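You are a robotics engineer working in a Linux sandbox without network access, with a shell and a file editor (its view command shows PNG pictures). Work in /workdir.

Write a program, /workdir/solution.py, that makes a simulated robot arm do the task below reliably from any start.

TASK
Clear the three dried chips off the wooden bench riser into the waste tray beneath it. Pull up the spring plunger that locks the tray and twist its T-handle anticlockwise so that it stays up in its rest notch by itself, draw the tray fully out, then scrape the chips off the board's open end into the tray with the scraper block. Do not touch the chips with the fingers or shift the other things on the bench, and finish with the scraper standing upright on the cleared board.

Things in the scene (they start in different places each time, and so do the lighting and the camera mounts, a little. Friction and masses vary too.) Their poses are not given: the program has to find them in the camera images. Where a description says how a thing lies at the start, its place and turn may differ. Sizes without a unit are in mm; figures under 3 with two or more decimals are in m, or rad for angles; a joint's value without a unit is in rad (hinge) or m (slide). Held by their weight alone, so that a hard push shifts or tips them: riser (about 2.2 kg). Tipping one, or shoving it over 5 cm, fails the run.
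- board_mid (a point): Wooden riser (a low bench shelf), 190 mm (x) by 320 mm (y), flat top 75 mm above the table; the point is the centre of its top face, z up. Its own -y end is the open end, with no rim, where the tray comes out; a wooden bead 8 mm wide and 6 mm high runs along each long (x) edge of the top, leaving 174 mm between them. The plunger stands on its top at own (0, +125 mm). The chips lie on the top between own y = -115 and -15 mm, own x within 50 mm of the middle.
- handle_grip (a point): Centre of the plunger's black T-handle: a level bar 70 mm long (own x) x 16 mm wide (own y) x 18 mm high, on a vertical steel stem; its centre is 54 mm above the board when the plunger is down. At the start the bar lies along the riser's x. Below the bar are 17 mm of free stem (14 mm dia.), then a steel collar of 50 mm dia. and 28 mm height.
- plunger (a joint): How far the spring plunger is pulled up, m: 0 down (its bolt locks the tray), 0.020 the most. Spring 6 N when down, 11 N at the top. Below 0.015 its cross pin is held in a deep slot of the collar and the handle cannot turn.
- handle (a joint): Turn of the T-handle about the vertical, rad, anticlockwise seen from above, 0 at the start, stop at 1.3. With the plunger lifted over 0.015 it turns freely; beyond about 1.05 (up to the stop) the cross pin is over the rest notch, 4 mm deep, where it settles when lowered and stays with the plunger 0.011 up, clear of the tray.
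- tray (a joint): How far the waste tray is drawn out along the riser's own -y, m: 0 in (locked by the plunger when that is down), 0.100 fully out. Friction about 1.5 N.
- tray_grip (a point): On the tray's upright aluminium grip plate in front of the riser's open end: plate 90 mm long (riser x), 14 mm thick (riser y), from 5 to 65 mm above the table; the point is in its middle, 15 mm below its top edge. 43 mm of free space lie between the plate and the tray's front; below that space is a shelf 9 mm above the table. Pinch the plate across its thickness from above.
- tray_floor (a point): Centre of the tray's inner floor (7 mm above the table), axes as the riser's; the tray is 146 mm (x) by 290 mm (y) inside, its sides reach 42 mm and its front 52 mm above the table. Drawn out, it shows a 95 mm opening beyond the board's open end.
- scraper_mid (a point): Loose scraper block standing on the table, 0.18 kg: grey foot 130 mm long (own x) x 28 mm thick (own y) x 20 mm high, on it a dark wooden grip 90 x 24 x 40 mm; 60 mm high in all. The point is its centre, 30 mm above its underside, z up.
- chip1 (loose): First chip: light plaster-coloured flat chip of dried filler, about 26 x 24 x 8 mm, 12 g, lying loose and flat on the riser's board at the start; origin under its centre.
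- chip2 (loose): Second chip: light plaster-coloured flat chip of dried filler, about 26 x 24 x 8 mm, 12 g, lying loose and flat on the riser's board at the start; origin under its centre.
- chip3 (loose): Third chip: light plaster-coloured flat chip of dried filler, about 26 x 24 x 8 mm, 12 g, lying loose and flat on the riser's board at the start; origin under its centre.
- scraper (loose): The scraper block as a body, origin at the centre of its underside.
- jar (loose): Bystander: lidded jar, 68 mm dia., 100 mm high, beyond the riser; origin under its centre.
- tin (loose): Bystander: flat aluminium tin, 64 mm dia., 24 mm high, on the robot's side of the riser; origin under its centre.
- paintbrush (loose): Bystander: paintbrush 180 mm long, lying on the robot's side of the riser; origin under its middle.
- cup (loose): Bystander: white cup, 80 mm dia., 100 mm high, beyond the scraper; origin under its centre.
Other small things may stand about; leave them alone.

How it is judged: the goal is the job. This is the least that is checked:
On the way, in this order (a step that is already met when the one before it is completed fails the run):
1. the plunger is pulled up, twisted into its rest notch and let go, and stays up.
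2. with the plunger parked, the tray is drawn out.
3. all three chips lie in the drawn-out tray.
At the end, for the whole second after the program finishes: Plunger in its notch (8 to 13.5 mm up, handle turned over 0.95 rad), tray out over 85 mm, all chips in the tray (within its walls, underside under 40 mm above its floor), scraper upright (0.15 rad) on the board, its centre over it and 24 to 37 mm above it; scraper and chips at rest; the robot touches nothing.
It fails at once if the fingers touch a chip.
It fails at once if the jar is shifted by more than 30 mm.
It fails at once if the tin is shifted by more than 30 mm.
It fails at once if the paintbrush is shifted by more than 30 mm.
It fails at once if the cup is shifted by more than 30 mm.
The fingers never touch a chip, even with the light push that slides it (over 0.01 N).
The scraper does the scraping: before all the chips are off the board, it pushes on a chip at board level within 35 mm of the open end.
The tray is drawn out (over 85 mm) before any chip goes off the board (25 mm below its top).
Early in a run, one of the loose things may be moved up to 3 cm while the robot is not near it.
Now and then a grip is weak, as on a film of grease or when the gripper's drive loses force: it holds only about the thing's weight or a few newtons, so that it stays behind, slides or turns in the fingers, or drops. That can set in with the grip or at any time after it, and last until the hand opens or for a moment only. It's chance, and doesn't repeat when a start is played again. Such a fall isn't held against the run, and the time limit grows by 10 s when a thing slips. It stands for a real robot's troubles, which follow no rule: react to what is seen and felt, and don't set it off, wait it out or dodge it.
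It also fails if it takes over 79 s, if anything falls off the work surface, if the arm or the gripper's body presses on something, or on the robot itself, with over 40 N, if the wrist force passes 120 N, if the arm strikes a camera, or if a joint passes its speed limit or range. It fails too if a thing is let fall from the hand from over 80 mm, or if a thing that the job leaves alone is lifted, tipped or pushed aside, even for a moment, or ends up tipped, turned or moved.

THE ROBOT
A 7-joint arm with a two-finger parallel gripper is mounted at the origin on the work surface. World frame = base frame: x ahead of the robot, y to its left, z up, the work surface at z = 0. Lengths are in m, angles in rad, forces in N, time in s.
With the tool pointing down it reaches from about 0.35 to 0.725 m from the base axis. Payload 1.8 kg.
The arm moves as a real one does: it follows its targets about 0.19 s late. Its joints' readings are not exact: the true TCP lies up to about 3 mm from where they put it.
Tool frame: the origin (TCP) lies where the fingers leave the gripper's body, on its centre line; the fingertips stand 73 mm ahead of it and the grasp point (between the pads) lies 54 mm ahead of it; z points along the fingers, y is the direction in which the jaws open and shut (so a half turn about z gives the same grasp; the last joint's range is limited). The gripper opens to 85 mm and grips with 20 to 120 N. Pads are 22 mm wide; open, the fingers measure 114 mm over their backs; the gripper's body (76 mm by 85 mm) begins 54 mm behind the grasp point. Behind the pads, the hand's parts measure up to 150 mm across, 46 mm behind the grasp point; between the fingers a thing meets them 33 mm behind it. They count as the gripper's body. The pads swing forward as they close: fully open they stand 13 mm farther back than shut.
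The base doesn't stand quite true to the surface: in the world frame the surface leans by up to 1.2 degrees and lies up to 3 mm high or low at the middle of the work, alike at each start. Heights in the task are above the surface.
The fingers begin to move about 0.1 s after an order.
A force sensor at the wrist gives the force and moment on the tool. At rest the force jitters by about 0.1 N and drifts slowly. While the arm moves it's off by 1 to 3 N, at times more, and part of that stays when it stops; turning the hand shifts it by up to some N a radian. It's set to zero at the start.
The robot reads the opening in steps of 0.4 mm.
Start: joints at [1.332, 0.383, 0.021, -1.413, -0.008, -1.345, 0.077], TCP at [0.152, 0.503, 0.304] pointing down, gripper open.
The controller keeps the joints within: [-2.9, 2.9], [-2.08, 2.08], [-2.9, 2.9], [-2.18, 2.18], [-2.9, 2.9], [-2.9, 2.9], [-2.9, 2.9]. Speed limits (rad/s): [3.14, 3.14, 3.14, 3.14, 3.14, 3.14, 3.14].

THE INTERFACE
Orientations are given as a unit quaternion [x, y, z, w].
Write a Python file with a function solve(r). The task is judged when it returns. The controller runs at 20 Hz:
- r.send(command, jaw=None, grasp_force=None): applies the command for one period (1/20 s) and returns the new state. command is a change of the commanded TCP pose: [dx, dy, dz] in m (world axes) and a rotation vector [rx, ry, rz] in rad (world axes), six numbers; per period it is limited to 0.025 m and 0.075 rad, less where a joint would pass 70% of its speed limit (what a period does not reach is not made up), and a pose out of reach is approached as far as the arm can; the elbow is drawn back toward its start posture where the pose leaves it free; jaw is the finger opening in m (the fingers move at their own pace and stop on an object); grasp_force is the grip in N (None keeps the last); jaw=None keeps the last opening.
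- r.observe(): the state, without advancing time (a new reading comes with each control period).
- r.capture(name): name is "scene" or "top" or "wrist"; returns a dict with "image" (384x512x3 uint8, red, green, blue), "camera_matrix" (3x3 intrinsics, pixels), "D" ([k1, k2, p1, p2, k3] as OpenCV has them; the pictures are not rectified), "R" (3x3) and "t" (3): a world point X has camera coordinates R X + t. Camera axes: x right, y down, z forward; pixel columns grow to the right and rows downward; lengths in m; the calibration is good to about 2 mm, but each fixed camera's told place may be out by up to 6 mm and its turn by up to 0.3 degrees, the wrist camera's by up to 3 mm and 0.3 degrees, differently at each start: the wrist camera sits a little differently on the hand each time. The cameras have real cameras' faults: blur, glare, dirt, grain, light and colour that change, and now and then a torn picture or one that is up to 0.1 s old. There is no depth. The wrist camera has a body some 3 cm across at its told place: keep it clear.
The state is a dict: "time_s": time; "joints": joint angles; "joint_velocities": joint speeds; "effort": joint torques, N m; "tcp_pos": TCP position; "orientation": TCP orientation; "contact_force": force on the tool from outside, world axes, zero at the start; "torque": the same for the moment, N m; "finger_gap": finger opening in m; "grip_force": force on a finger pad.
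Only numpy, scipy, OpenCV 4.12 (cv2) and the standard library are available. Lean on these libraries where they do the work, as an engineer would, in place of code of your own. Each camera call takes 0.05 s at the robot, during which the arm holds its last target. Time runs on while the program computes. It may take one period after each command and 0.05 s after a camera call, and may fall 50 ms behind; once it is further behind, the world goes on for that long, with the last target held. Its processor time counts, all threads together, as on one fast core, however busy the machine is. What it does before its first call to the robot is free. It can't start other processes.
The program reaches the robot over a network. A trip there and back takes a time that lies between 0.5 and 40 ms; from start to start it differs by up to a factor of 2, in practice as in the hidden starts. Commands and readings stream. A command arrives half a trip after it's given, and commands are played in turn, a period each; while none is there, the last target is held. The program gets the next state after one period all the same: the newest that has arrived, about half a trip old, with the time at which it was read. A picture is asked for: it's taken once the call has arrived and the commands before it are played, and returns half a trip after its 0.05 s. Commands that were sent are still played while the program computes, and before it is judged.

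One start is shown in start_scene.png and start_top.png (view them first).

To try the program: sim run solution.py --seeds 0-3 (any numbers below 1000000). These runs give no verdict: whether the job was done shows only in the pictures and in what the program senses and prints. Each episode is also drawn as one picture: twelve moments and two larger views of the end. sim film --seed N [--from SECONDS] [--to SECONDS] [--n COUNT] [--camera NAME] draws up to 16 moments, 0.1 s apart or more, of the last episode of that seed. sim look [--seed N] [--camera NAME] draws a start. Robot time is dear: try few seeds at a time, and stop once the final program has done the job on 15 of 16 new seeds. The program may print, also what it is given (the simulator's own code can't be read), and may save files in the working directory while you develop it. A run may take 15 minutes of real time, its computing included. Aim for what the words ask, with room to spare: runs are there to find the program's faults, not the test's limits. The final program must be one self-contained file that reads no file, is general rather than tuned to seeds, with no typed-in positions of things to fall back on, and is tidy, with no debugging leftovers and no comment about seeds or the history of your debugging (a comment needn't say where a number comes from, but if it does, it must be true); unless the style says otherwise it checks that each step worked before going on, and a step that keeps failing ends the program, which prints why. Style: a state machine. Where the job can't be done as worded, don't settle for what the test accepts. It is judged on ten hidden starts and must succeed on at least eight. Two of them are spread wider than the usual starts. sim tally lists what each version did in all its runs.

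View /workdir/start_scene.png

View /workdir/start_top.png

```bash
cd /workdir; ls -la; sim --help; sim run --help; sim look --help; sim film --help; nproc; python3 -c "import cv2,scipy;print(cv2.__version__,scipy.__version__)"; python3 -c "import matplotlib"
```

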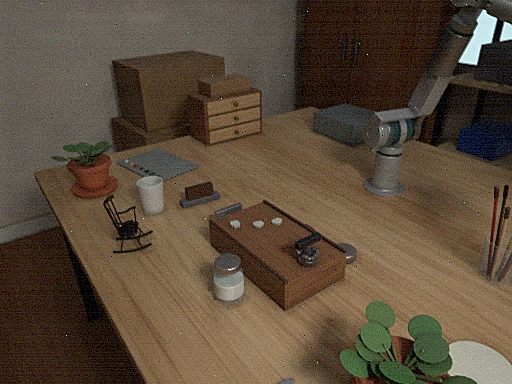

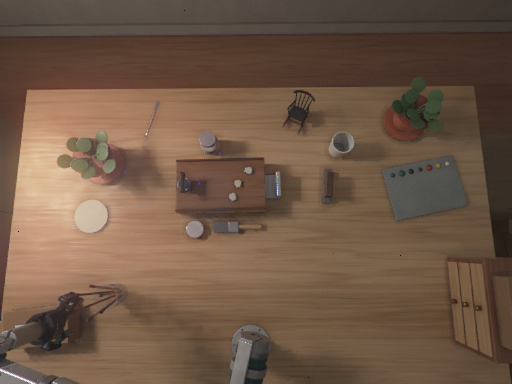

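```text
total 660
drwxr-xr-x  3 agent agent   4096 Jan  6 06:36 .
drwxr-xr-x 23 root  root    4096 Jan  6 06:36 ..
drwxr-xr-x  2 agent agent   4096 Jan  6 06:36 pics
-rw-r--r--  1 agent agent 429575 Jan  1  1970 start_scene.png
-rw-r--r--  1 agent agent 230507 Jan  1  1970 start_top.png
usage: sim [-h] {run,look,film,tally} ...

positional arguments:
  {run,look,film,tally}

options:
  -h, --help            show this help message and exit
usage: sim run [-h] [--seeds SEEDS] [--film] program

positional arguments:
  program

options:
  -h, --help     show this help message and exit
  --seeds SEEDS
  --film
usage: sim look [-h] [--seed SEED] [--camera CAMERA]

options:
  -h, --help       show this help message and exit
  --seed SEED
  --camera CAMERA
usage: sim film [-h] [--seed SEED] [--from START] [--to STOP] [--n N]
                [--camera CAMERA]

options:
  -h, --help       show this help message and exit
  --seed SEED
  --from START
  --to STOP
  --n N
  --camera CAMERA
4
4.12.0 1.16.1
Traceback (most recent call last):
  File "<string>", line 1, in <module>
    import matplotlib
ModuleNotFoundError: No module named 'matplotlib'
```

```bash
cd /workdir; for s in 1 2 3 4 5 6; do sim look --seed $s --camera top; done; sim look --seed 1 --camera wrist; ls pics; sim tally
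```

```text
picture: /workdir/pics/look_1.png
picture: /workdir/pics/look_2.png
picture: /workdir/pics/look_3.png
picture: /workdir/pics/look_4.png
picture: /workdir/pics/look_5.png
picture: /workdir/pics/look_6.png
picture: /workdir/pics/look_7.png
look_1.png
look_2.png
look_3.png
look_4.png
look_5.png
look_6.png
look_7.png
no runs yet
```

```bash
cd /workdir; python3 -c "
import cv2,numpy as np
ims=[cv2.imread(f'pics/look_{i}.png') for i in range(1,8)]
print([i.shape for i in ims])
cv2.imwrite('m.png',np.vstack([np.hstack(ims[:3]),np.hstack(ims[3:6])]))"
```

View /workdir/m.png

View /workdir/pics/look_7.png

```text
[(384, 512, 3), (384, 512, 3), (384, 512, 3), (384, 512, 3), (384, 512, 3), (384, 512, 3), (384, 512, 3)]
```

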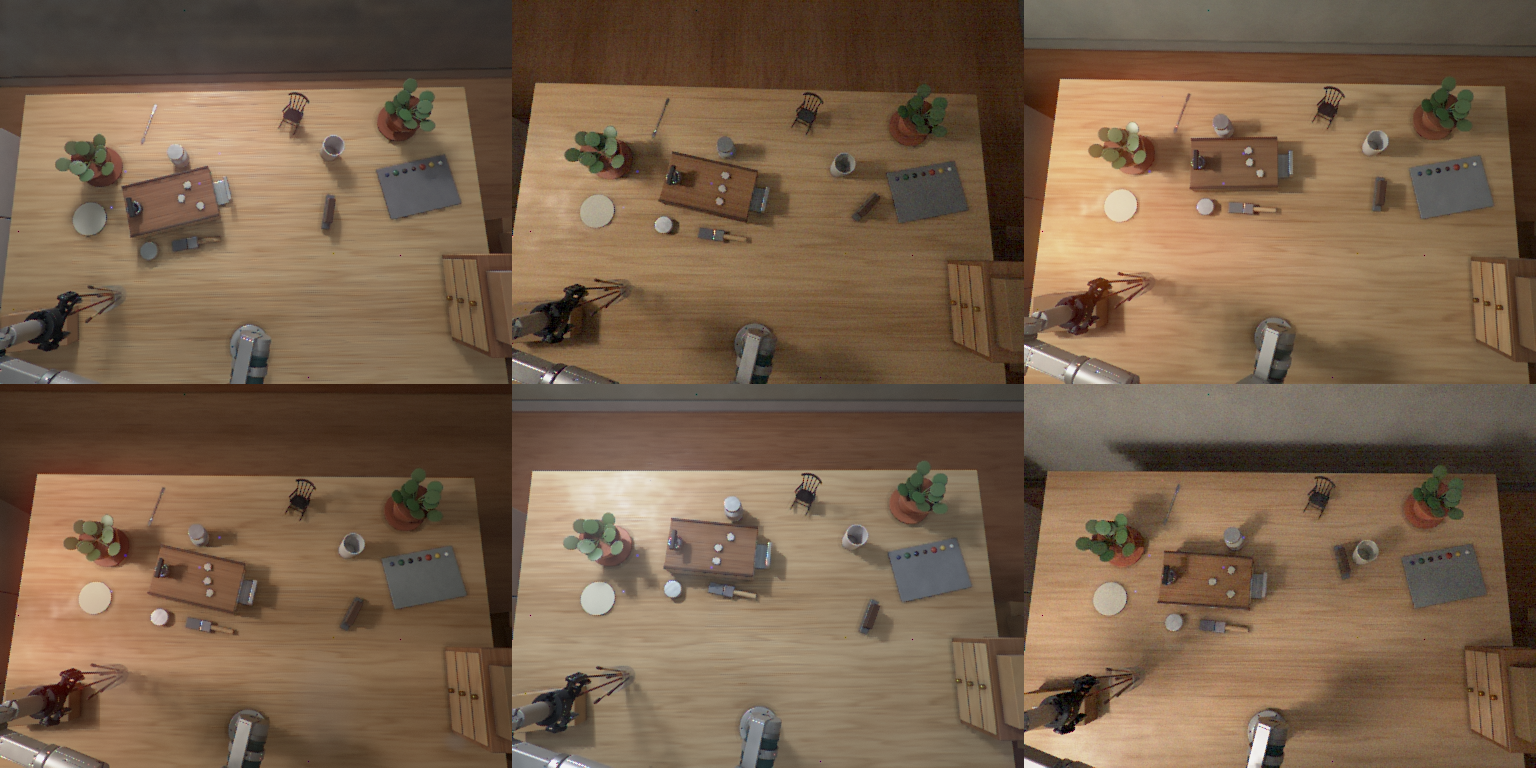

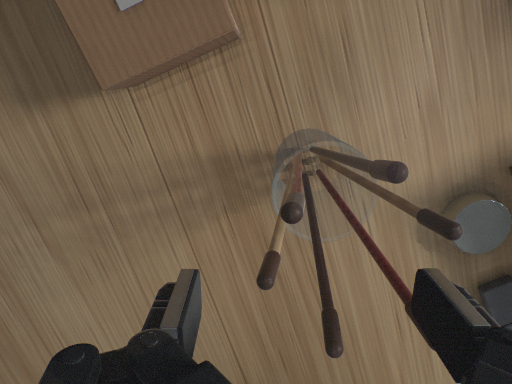

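```bash
cd /workdir; mkdir -p d; cat > p0.py <<'E'
import numpy as np, pickle, time
from scipy.spatial.transform import Rotation as Rot
np.set_printoptions(precision=4,suppress=True)
def solve(r):
    s=r.observe(); print(s)
    for n in ('top','scene','wrist'):
        c=r.capture(n); print(n,{k:v for k,v in c.items() if k!='image'}); R=np.array(c['R']);t=np.array(c['t']); C=-R.T@t; print('C',C)
    Rt=Rot.from_quat(s['orientation']).as_matrix(); print(Rt)
    print('cam in tool',Rt.T@(C-np.array(s['tcp_pos'])),Rt.T@R.T)
    for i in range(10):
        s=r.send([0,0,0.01,0,0,0]); print(s['time_s'],s['tcp_pos'])
    for i in range(12):
        s=r.send([0,0,0,0,0,0]); print(s['time_s'],s['tcp_pos'],s['contact_force'])
E
sim run p0.py --seeds 0
```

```text
seed 0: ran (2.58 s)
  peaks (forces smoothed over 0.04 s; joint_speed as a share of its limit): {'wrist_N': 1.17, 'joint_speed': 0.17}
  printed:
    {'time_s': 0.0, 'joints': array([ 1.3298,  0.389 ,  0.0257, -1.414 , -0.0009, -1.3472,  0.0757]), 'joint_velocities': array([-0.0004, -0.0035, -0.0012,  0.0008, -0.0035, -0.0005,  0.0002]), 'effort': array([  0.0403, -17.2099,  -0.7028,  10.8833,  -0.3501,  -0.0745,
             0.0452]), 'tcp_pos': array([0.1496, 0.5031, 0.3003]), 'orientation': array([ 0.8025,  0.5966, -0.0061, -0.0006]), 'contact_force': array([0., 0., 0.]), 'torque': array([-0.0031, -0.002 , -0.0047]), 'grip_force': 0.0, 'finger_gap': 0.08549799999999999}
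    top {'camera_matrix': array([[329.344,   0.   , 255.5  ],
           [  0.   , 329.344, 191.5  ],
           [  0.   ,   0.   ,   1.   ]]), 'D': array([0., 0., 0., 0., 0.]), 'R': array([[-0.0074, -0.9998,  0.0189],
           [-0.983 ,  0.0038, -0.1838],
           [ 0.1837, -0.0199, -0.9828]]), 't': array([-0.0351,  0.5407,  1.1395])}
    C [ 0.3219 -0.0145  1.2199]
    scene {'camera_matrix': array([[407.28,   0.  , 253.74],
           [  0.  , 407.28, 197.18],
           [  0.  ,   0.  ,   1.  ]]), 'D': array([-0.0003,  0.    ,  0.    ,  0.    ,  0.    ]), 'R': array([[-0.84  ,  0.5426, -0.0088],
           [ 0.2792,  0.4181, -0.8644],
           [-0.4653, -0.7286, -0.5027]]), 't': array([ 0.4462, -0.0595,  1.4081])}
    C [1.0466 0.8087 0.6604]
    wrist {'camera_matrix': array([[370.16 ,   0.   , 254.54 ],
           [  0.   , 370.128, 193.332],
           [  0.   ,   0.   ,   1.   ]]), 'D': array([ 0.009 , -0.0568,  0.0005, -0.0011,  0.0379]), 'R': array([[ 0.9579, -0.2869, -0.0075],
           [-0.2686, -0.9052,  0.3293],
           [-0.1013, -0.3135, -0.9442]]), 't': array([0.0259, 0.4517, 0.5493])}
    C [0.1521 0.5885 0.3701]
    [[ 0.2882  0.9575 -0.0106]
     [ 0.9575 -0.2882 -0.0064]
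     [-0.0092 -0.0083 -0.9999]]
    cam in tool [ 0.0818 -0.0228 -0.0704] [[ 0.0013 -0.9472 -0.3207]
     [ 1.      0.001   0.0012]
     [-0.0008 -0.3207  0.9472]]
    0.2167 [0.1498 0.5032 0.3005]
    0.2667 [0.1499 0.5032 0.3012]
    0.3167 [0.1497 0.5033 0.304 ]
    0.3667 [0.1501 0.5033 0.3098]
    0.4167 [0.1511 0.5033 0.3176]
    0.4667 [0.1516 0.5033 0.326 ]
    0.5167 [0.1512 0.5036 0.3348]
    0.5667 [0.1509 0.5038 0.3441]
    0.6167 [0.151  0.5039 0.3537]
    0.6667 [0.1512 0.504  0.3634]
    0.7167 [0.1512 0.5041 0.3733] [-0.3626 -0.3145  0.3857]
    0.7667 [0.1513 0.5042 0.3823] [-0.7717 -0.071   1.7724]
    0.8167 [0.1515 0.504  0.3891] [-0.3915 -0.0672  1.3464]
    0.8667 [0.1515 0.5039 0.3936] [ 0.1153 -0.2083  0.511 ]
    0.9167 [0.1514 0.5036 0.3967] [ 0.0395 -0.056   0.2145]
    0.9667 [0.1515 0.5034 0.3988] [-0.1274 -0.2196  0.2409]
    1.0167 [0.1516 0.5032 0.4003] [0.366  0.0098 0.2662]
    1.0667 [0.1517 0.503  0.4014] [0.176  0.2674 0.3707]
    1.1167 [0.1517 0.5029 0.4021] [0.0219 0.1917 0.2244]
    1.1667 [0.1517 0.5028 0.4026] [0.1816 0.0691 0.1043]
    1.2167 [0.1518 0.5027 0.4029] [0.31   0.1148 0.138 ]
    1.2667 [0.1519 0.5026 0.4032] [0.273  0.0807 0.1399]
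seed 0 drawn, picture: /workdir/pics/film_1_0.png
1 run
```

```bash
cd /workdir; cat > p1.py <<'E'
import numpy as np, pickle, time, os
from scipy.spatial.transform import Rotation as Rot
np.set_printoptions(precision=4,suppress=True)
def down(yaw): return Rot.from_euler('z',yaw)*Rot.from_euler('x',np.pi)
def solve(r):
    s=r.observe(); D=[]
    P=np.array(s['tcp_pos']); Q=Rot.from_quat(s['orientation'])
    def cap(n):
        c=r.capture(n); s=r.observe(); D.append((n,c,s))
        if n=='wrist':
            R=np.array(c['R']);C=-R.T@np.array(c['t']);Rt=Rot.from_quat(s['orientation']).as_matrix()
            print('cam in tool',Rt.T@(C-np.array(s['tcp_pos'])),Rot.from_matrix(Rt.T@R.T).as_rotvec())
    def go(p,q,T,w=10):
        nonlocal P,Q
        p0,q0=P.copy(),Q; rv=(q*q0.inv()).as_rotvec(); n=int(T*20)
        for i in range(1,n+1):
            u=i/n;u=u*u*(3-2*u)
            pn=p0+(np.array(p)-p0)*u; qn=Rot.from_rotvec(rv*u)*q0
            s=r.send(list(pn-P)+list((qn*Q.inv()).as_rotvec())); P,Q=pn,qn
        for i in range(w): s=r.send([0]*6)
        if w: print(round(s['time_s'],2),'err',np.array(s['tcp_pos'])-P,(Rot.from_quat(s['orientation'])*Q.inv()).as_rotvec(),s['contact_force'],s['joints'])
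    cap('top');cap('scene');cap('wrist')
    go(P+[0.02,-0.02,0.05],Q,0.5,0)
    go([0.56,0.14,0.33],down(0),2.0); cap('wrist'); cap('top')
    go([0.56,-0.28,0.28],down(0),1.6); cap('wrist'); cap('top')
    pickle.dump(D,open(f'd/a{len(os.listdir("d"))}.pkl','wb'))
E
sim run p1.py --seeds 0-5; ls d
```

```text
seed 0: ran (6.8 s)
  peaks (forces smoothed over 0.04 s; joint_speed as a share of its limit): {'wrist_N': 2.0, 'joint_speed': 0.24}
  printed:
    cam in tool [ 0.0817 -0.0228 -0.0701] [-0.257  -0.2559  1.5544]
    3.17 err [ 0.0025 -0.0001  0.0028] [-0.0083 -0.008  -0.0008] [ 3.7841 -4.0434  0.0799] [ 0.4254  0.5414 -0.2058 -1.1186  0.0958 -1.4857  0.2419]
    cam in tool [ 0.0815 -0.0229 -0.0705] [-0.2555 -0.2567  1.5543]
    5.38 err [0.0025 0.0001 0.0037] [-0.0079 -0.0094  0.0007] [ 3.8671 -3.8709  0.4115] [-0.3635  0.6473 -0.0762 -1.0573  0.0431 -1.4268 -0.4303]
    cam in tool [ 0.0816 -0.0233 -0.0703] [-0.2559 -0.2565  1.5541]
seed 1: ran (6.77 s)
  peaks (forces smoothed over 0.04 s; joint_speed as a share of its limit): {'wrist_N': 2.0, 'joint_speed': 0.24}
  printed:
    cam in tool [ 0.0818 -0.0228 -0.0701] [-0.257  -0.2559  1.5544]
    3.16 err [ 0.0025 -0.0001  0.0028] [-0.0084 -0.0078 -0.0008] [-3.5101  0.0074  0.2713] [ 0.4249  0.5414 -0.205  -1.1186  0.0953 -1.4858  0.2422]
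    cam in tool [ 0.0814 -0.0229 -0.0705] [-0.2556 -0.2567  1.5543]
    5.37 err [0.0025 0.     0.0036] [-0.0079 -0.0093  0.0005] [-3.5361  0.258   0.5068] [-0.3638  0.6473 -0.0756 -1.0573  0.0426 -1.4268 -0.43  ]
    cam in tool [ 0.0816 -0.0232 -0.0704] [-0.2559 -0.2566  1.5542]
seed 2: ran (6.8 s)
  peaks (forces smoothed over 0.04 s; joint_speed as a share of its limit): {'wrist_N': 2.0, 'joint_speed': 0.24}
  printed:
    cam in tool [ 0.0817 -0.0229 -0.0701] [-0.257  -0.2559  1.5544]
    3.17 err [ 0.0025 -0.0001  0.0028] [-0.0083 -0.0079 -0.0009] [-0.9005 -0.6621  0.3184] [ 0.4253  0.5414 -0.2058 -1.1185  0.0958 -1.4858  0.242 ]
    cam in tool [ 0.0814 -0.0229 -0.0706] [-0.2555 -0.2567  1.5543]
    5.38 err [0.0025 0.0001 0.0037] [-0.0078 -0.0093  0.0005] [-1.2116 -0.5932  0.2314] [-0.3635  0.6474 -0.0762 -1.0571  0.043  -1.4269 -0.4302]
    cam in tool [ 0.0816 -0.0232 -0.0704] [-0.2559 -0.2565  1.5542]
seed 3: ran (6.8 s)
  peaks (forces smoothed over 0.04 s; joint_speed as a share of its limit): {'wrist_N': 2.0, 'joint_speed': 0.24}
  printed:
    cam in tool [ 0.0817 -0.0229 -0.0701] [-0.257  -0.256   1.5544]
    3.17 err [ 0.0025 -0.0001  0.0028] [-0.0083 -0.008  -0.0008] [ 0.3073 -1.2091  0.129 ] [ 0.4253  0.5414 -0.2058 -1.1186  0.0958 -1.4857  0.2419]
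    cam in tool [ 0.0814 -0.0229 -0.0705] [-0.2556 -0.2567  1.5544]
    5.38 err [0.0025 0.0001 0.0037] [-0.0079 -0.0093  0.0006] [ 0.4356 -1.066   0.0864] [-0.3635  0.6474 -0.0762 -1.0572  0.043  -1.4268 -0.4302]
    cam in tool [ 0.0816 -0.0232 -0.0704] [-0.2559 -0.2566  1.5542]
seed 4: ran (6.8 s)
  peaks (forces smoothed over 0.04 s; joint_speed as a share of its limit): {'wrist_N': 2.0, 'joint_speed': 0.24}
  printed:
    cam in tool [ 0.0818 -0.0228 -0.0701] [-0.2571 -0.2559  1.5545]
    3.17 err [ 0.0025 -0.0001  0.0028] [-0.0083 -0.0079 -0.0009] [0.3618 2.6868 0.466 ] [ 0.4253  0.5414 -0.2058 -1.1186  0.0958 -1.4858  0.242 ]
    cam in tool [ 0.0814 -0.023  -0.0705] [-0.2555 -0.2567  1.5543]
    5.38 err [0.0025 0.0001 0.0037] [-0.0079 -0.0093  0.0006] [0.2391 2.8816 0.2707] [-0.3635  0.6473 -0.0762 -1.0573  0.043  -1.4268 -0.4302]
    cam in tool [ 0.0816 -0.0232 -0.0703] [-0.2559 -0.2566  1.5542]
seed 5: ran (6.8 s)
  peaks (forces smoothed over 0.04 s; joint_speed as a share of its limit): {'wrist_N': 2.0, 'joint_speed': 0.24}
  printed:
    cam in tool [ 0.0817 -0.0228 -0.0701] [-0.257  -0.256   1.5544]
    3.17 err [ 0.0025 -0.0001  0.0028] [-0.0083 -0.008  -0.0009] [ 2.1479 -0.8102  0.4141] [ 0.4254  0.5414 -0.2058 -1.1186  0.0958 -1.4857  0.242 ]
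    cam in tool [ 0.0815 -0.0229 -0.0705] [-0.2556 -0.2567  1.5544]
    5.38 err [0.0025 0.0001 0.0037] [-0.0079 -0.0094  0.0005] [ 2.3088 -0.5333  0.2441] [-0.3635  0.6473 -0.0762 -1.0573  0.043  -1.4267 -0.4302]
    cam in tool [ 0.0816 -0.0233 -0.0703] [-0.2559 -0.2566  1.5541]
seed 0 drawn, picture: /workdir/pics/film_7_0.png
seed 1 drawn, picture: /workdir/pics/film_7_1.png
seed 2 drawn, picture: /workdir/pics/film_7_2.png
seed 3 drawn, picture: /workdir/pics/film_7_3.png
seed 4 drawn, picture: /workdir/pics/film_7_4.png
seed 5 drawn, picture: /workdir/pics/film_7_5.png
6 run
a0.pkl
a1.pkl
a2.pkl
a3.pkl
a4.pkl
a5.pkl
```

```bash
cd /workdir; python3 -c "
import cv2,numpy as np,pickle
Ds=[pickle.load(open(f'd/a{i}.pkl','rb')) for i in range(6)]
for k,n in ((3,'m'),(5,'m2')):
  ims=[D[k][1]['image'][...,::-1] for D in Ds]
  cv2.imwrite(n+'.png',np.vstack([np.hstack(ims[:3]),np.hstack(ims[3:6])]))
"
```

View /workdir/m.png

View /workdir/m2.png

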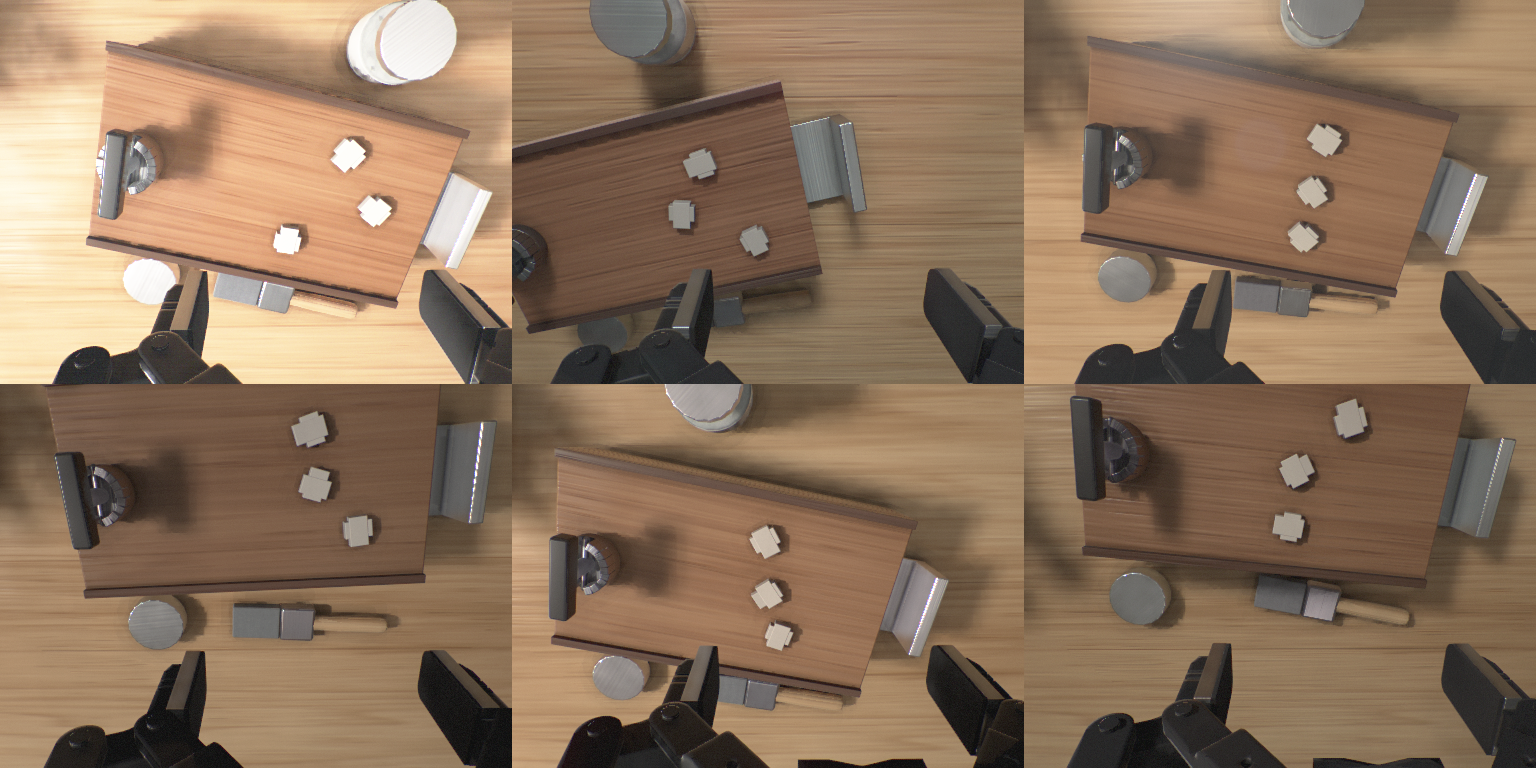

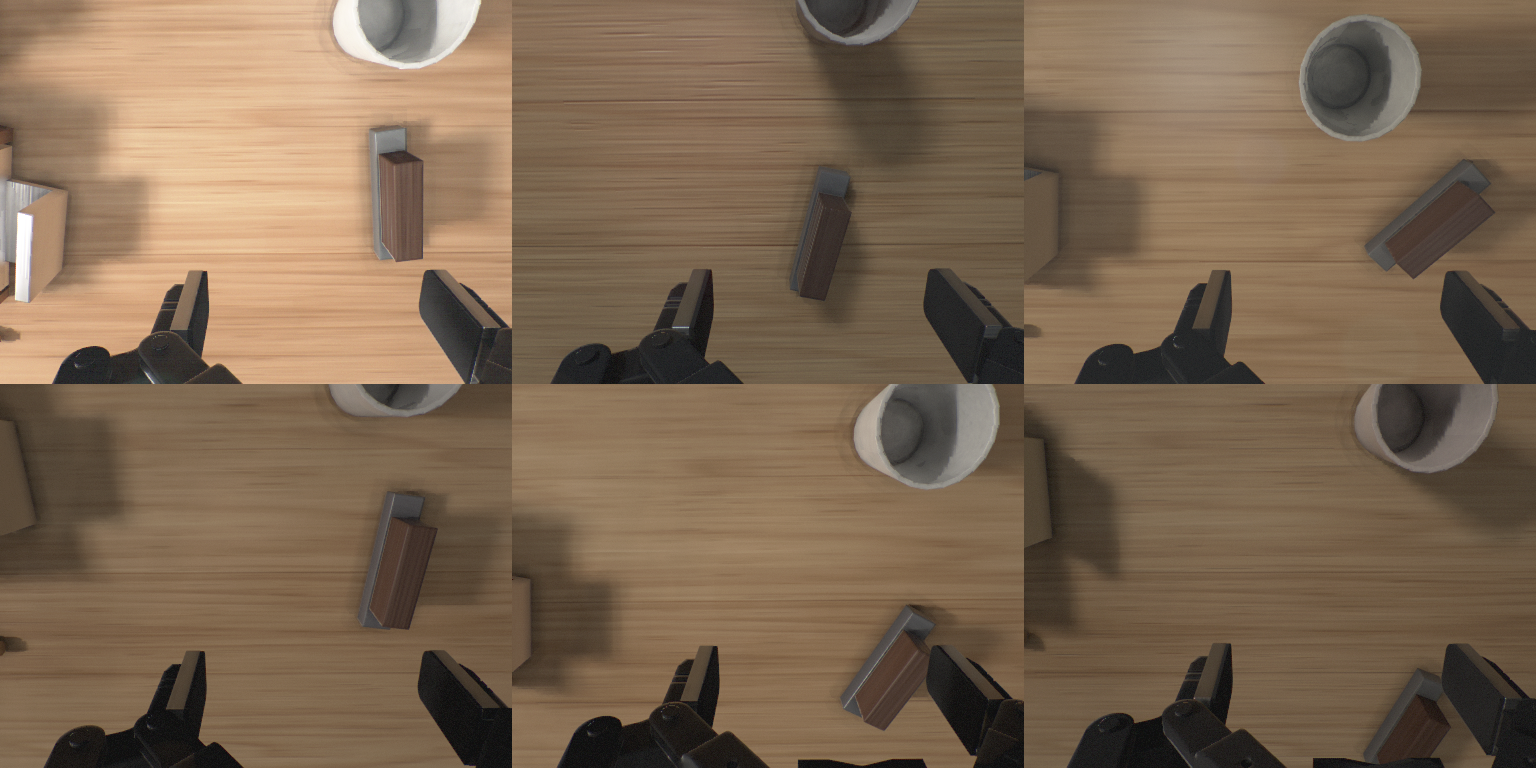

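```bash
cd /workdir; cat > t.py <<'E'
import cv2,numpy as np,pickle
Ds=[pickle.load(open(f'd/a{i}.pkl','rb')) for i in range(6)]
rows=[]
for k,sl in ((0,np.s_[100:292,100:400]),(5,np.s_[::2,::2])):
  for f in range(3):
    row=[]
    for D in Ds:
        L=np.log(cv2.GaussianBlur(D[k][1]['image'].astype(np.float32),(0,0),0.8)+4)
        F=[(L[...,0]-L[...,1])*600,(L[...,2]-L[...,0])*250,L.mean(2)*120][f]
        F=F[sl]; F=np.clip(F-np.median(F)+128,0,255).astype(np.uint8)
        row.append(cv2.resize(F,(300,192)))
    rows.append(np.hstack(row))
cv2.imwrite('m.png',np.vstack(rows))
ims=[cv2.resize((255*(Ds[i][5][1]['image'][240:,120:,::-1]/255.)**.6).astype(np.uint8),None,fx=3.5,fy=3.5,interpolation=cv2.INTER_CUBIC) for i in (0,3)]
cv2.imwrite('m2.png',np.vstack(ims))
for D in Ds: print(D[5][1]['camera_matrix'].ravel()[[0,2,4,5]],D[5][1]['D'],D[5][2]['finger_gap'])
E
python3 t.py
```

View /workdir/m.png

View /workdir/m2.png

```text
[370.16  254.54  370.128 193.332] [ 0.009   -0.05679  0.00047 -0.00112  0.03785] 0.08549799999999999
[370.16  254.54  370.128 193.332] [ 0.009   -0.05679  0.00047 -0.00112  0.03785] 0.08549799999999999
[370.16  254.54  370.128 193.332] [ 0.009   -0.05679  0.00047 -0.00112  0.03785] 0.08549799999999999
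[370.16  254.54  370.128 193.332] [ 0.009   -0.05679  0.00047 -0.00112  0.03785] 0.08549799999999999
[370.16  254.54  370.128 193.332] [ 0.009   -0.05679  0.00047 -0.00112  0.03785] 0.08549799999999999
[370.16  254.54  370.128 193.332] [ 0.009   -0.05679  0.00047 -0.00112  0.03785] 0.08549799999999999
```

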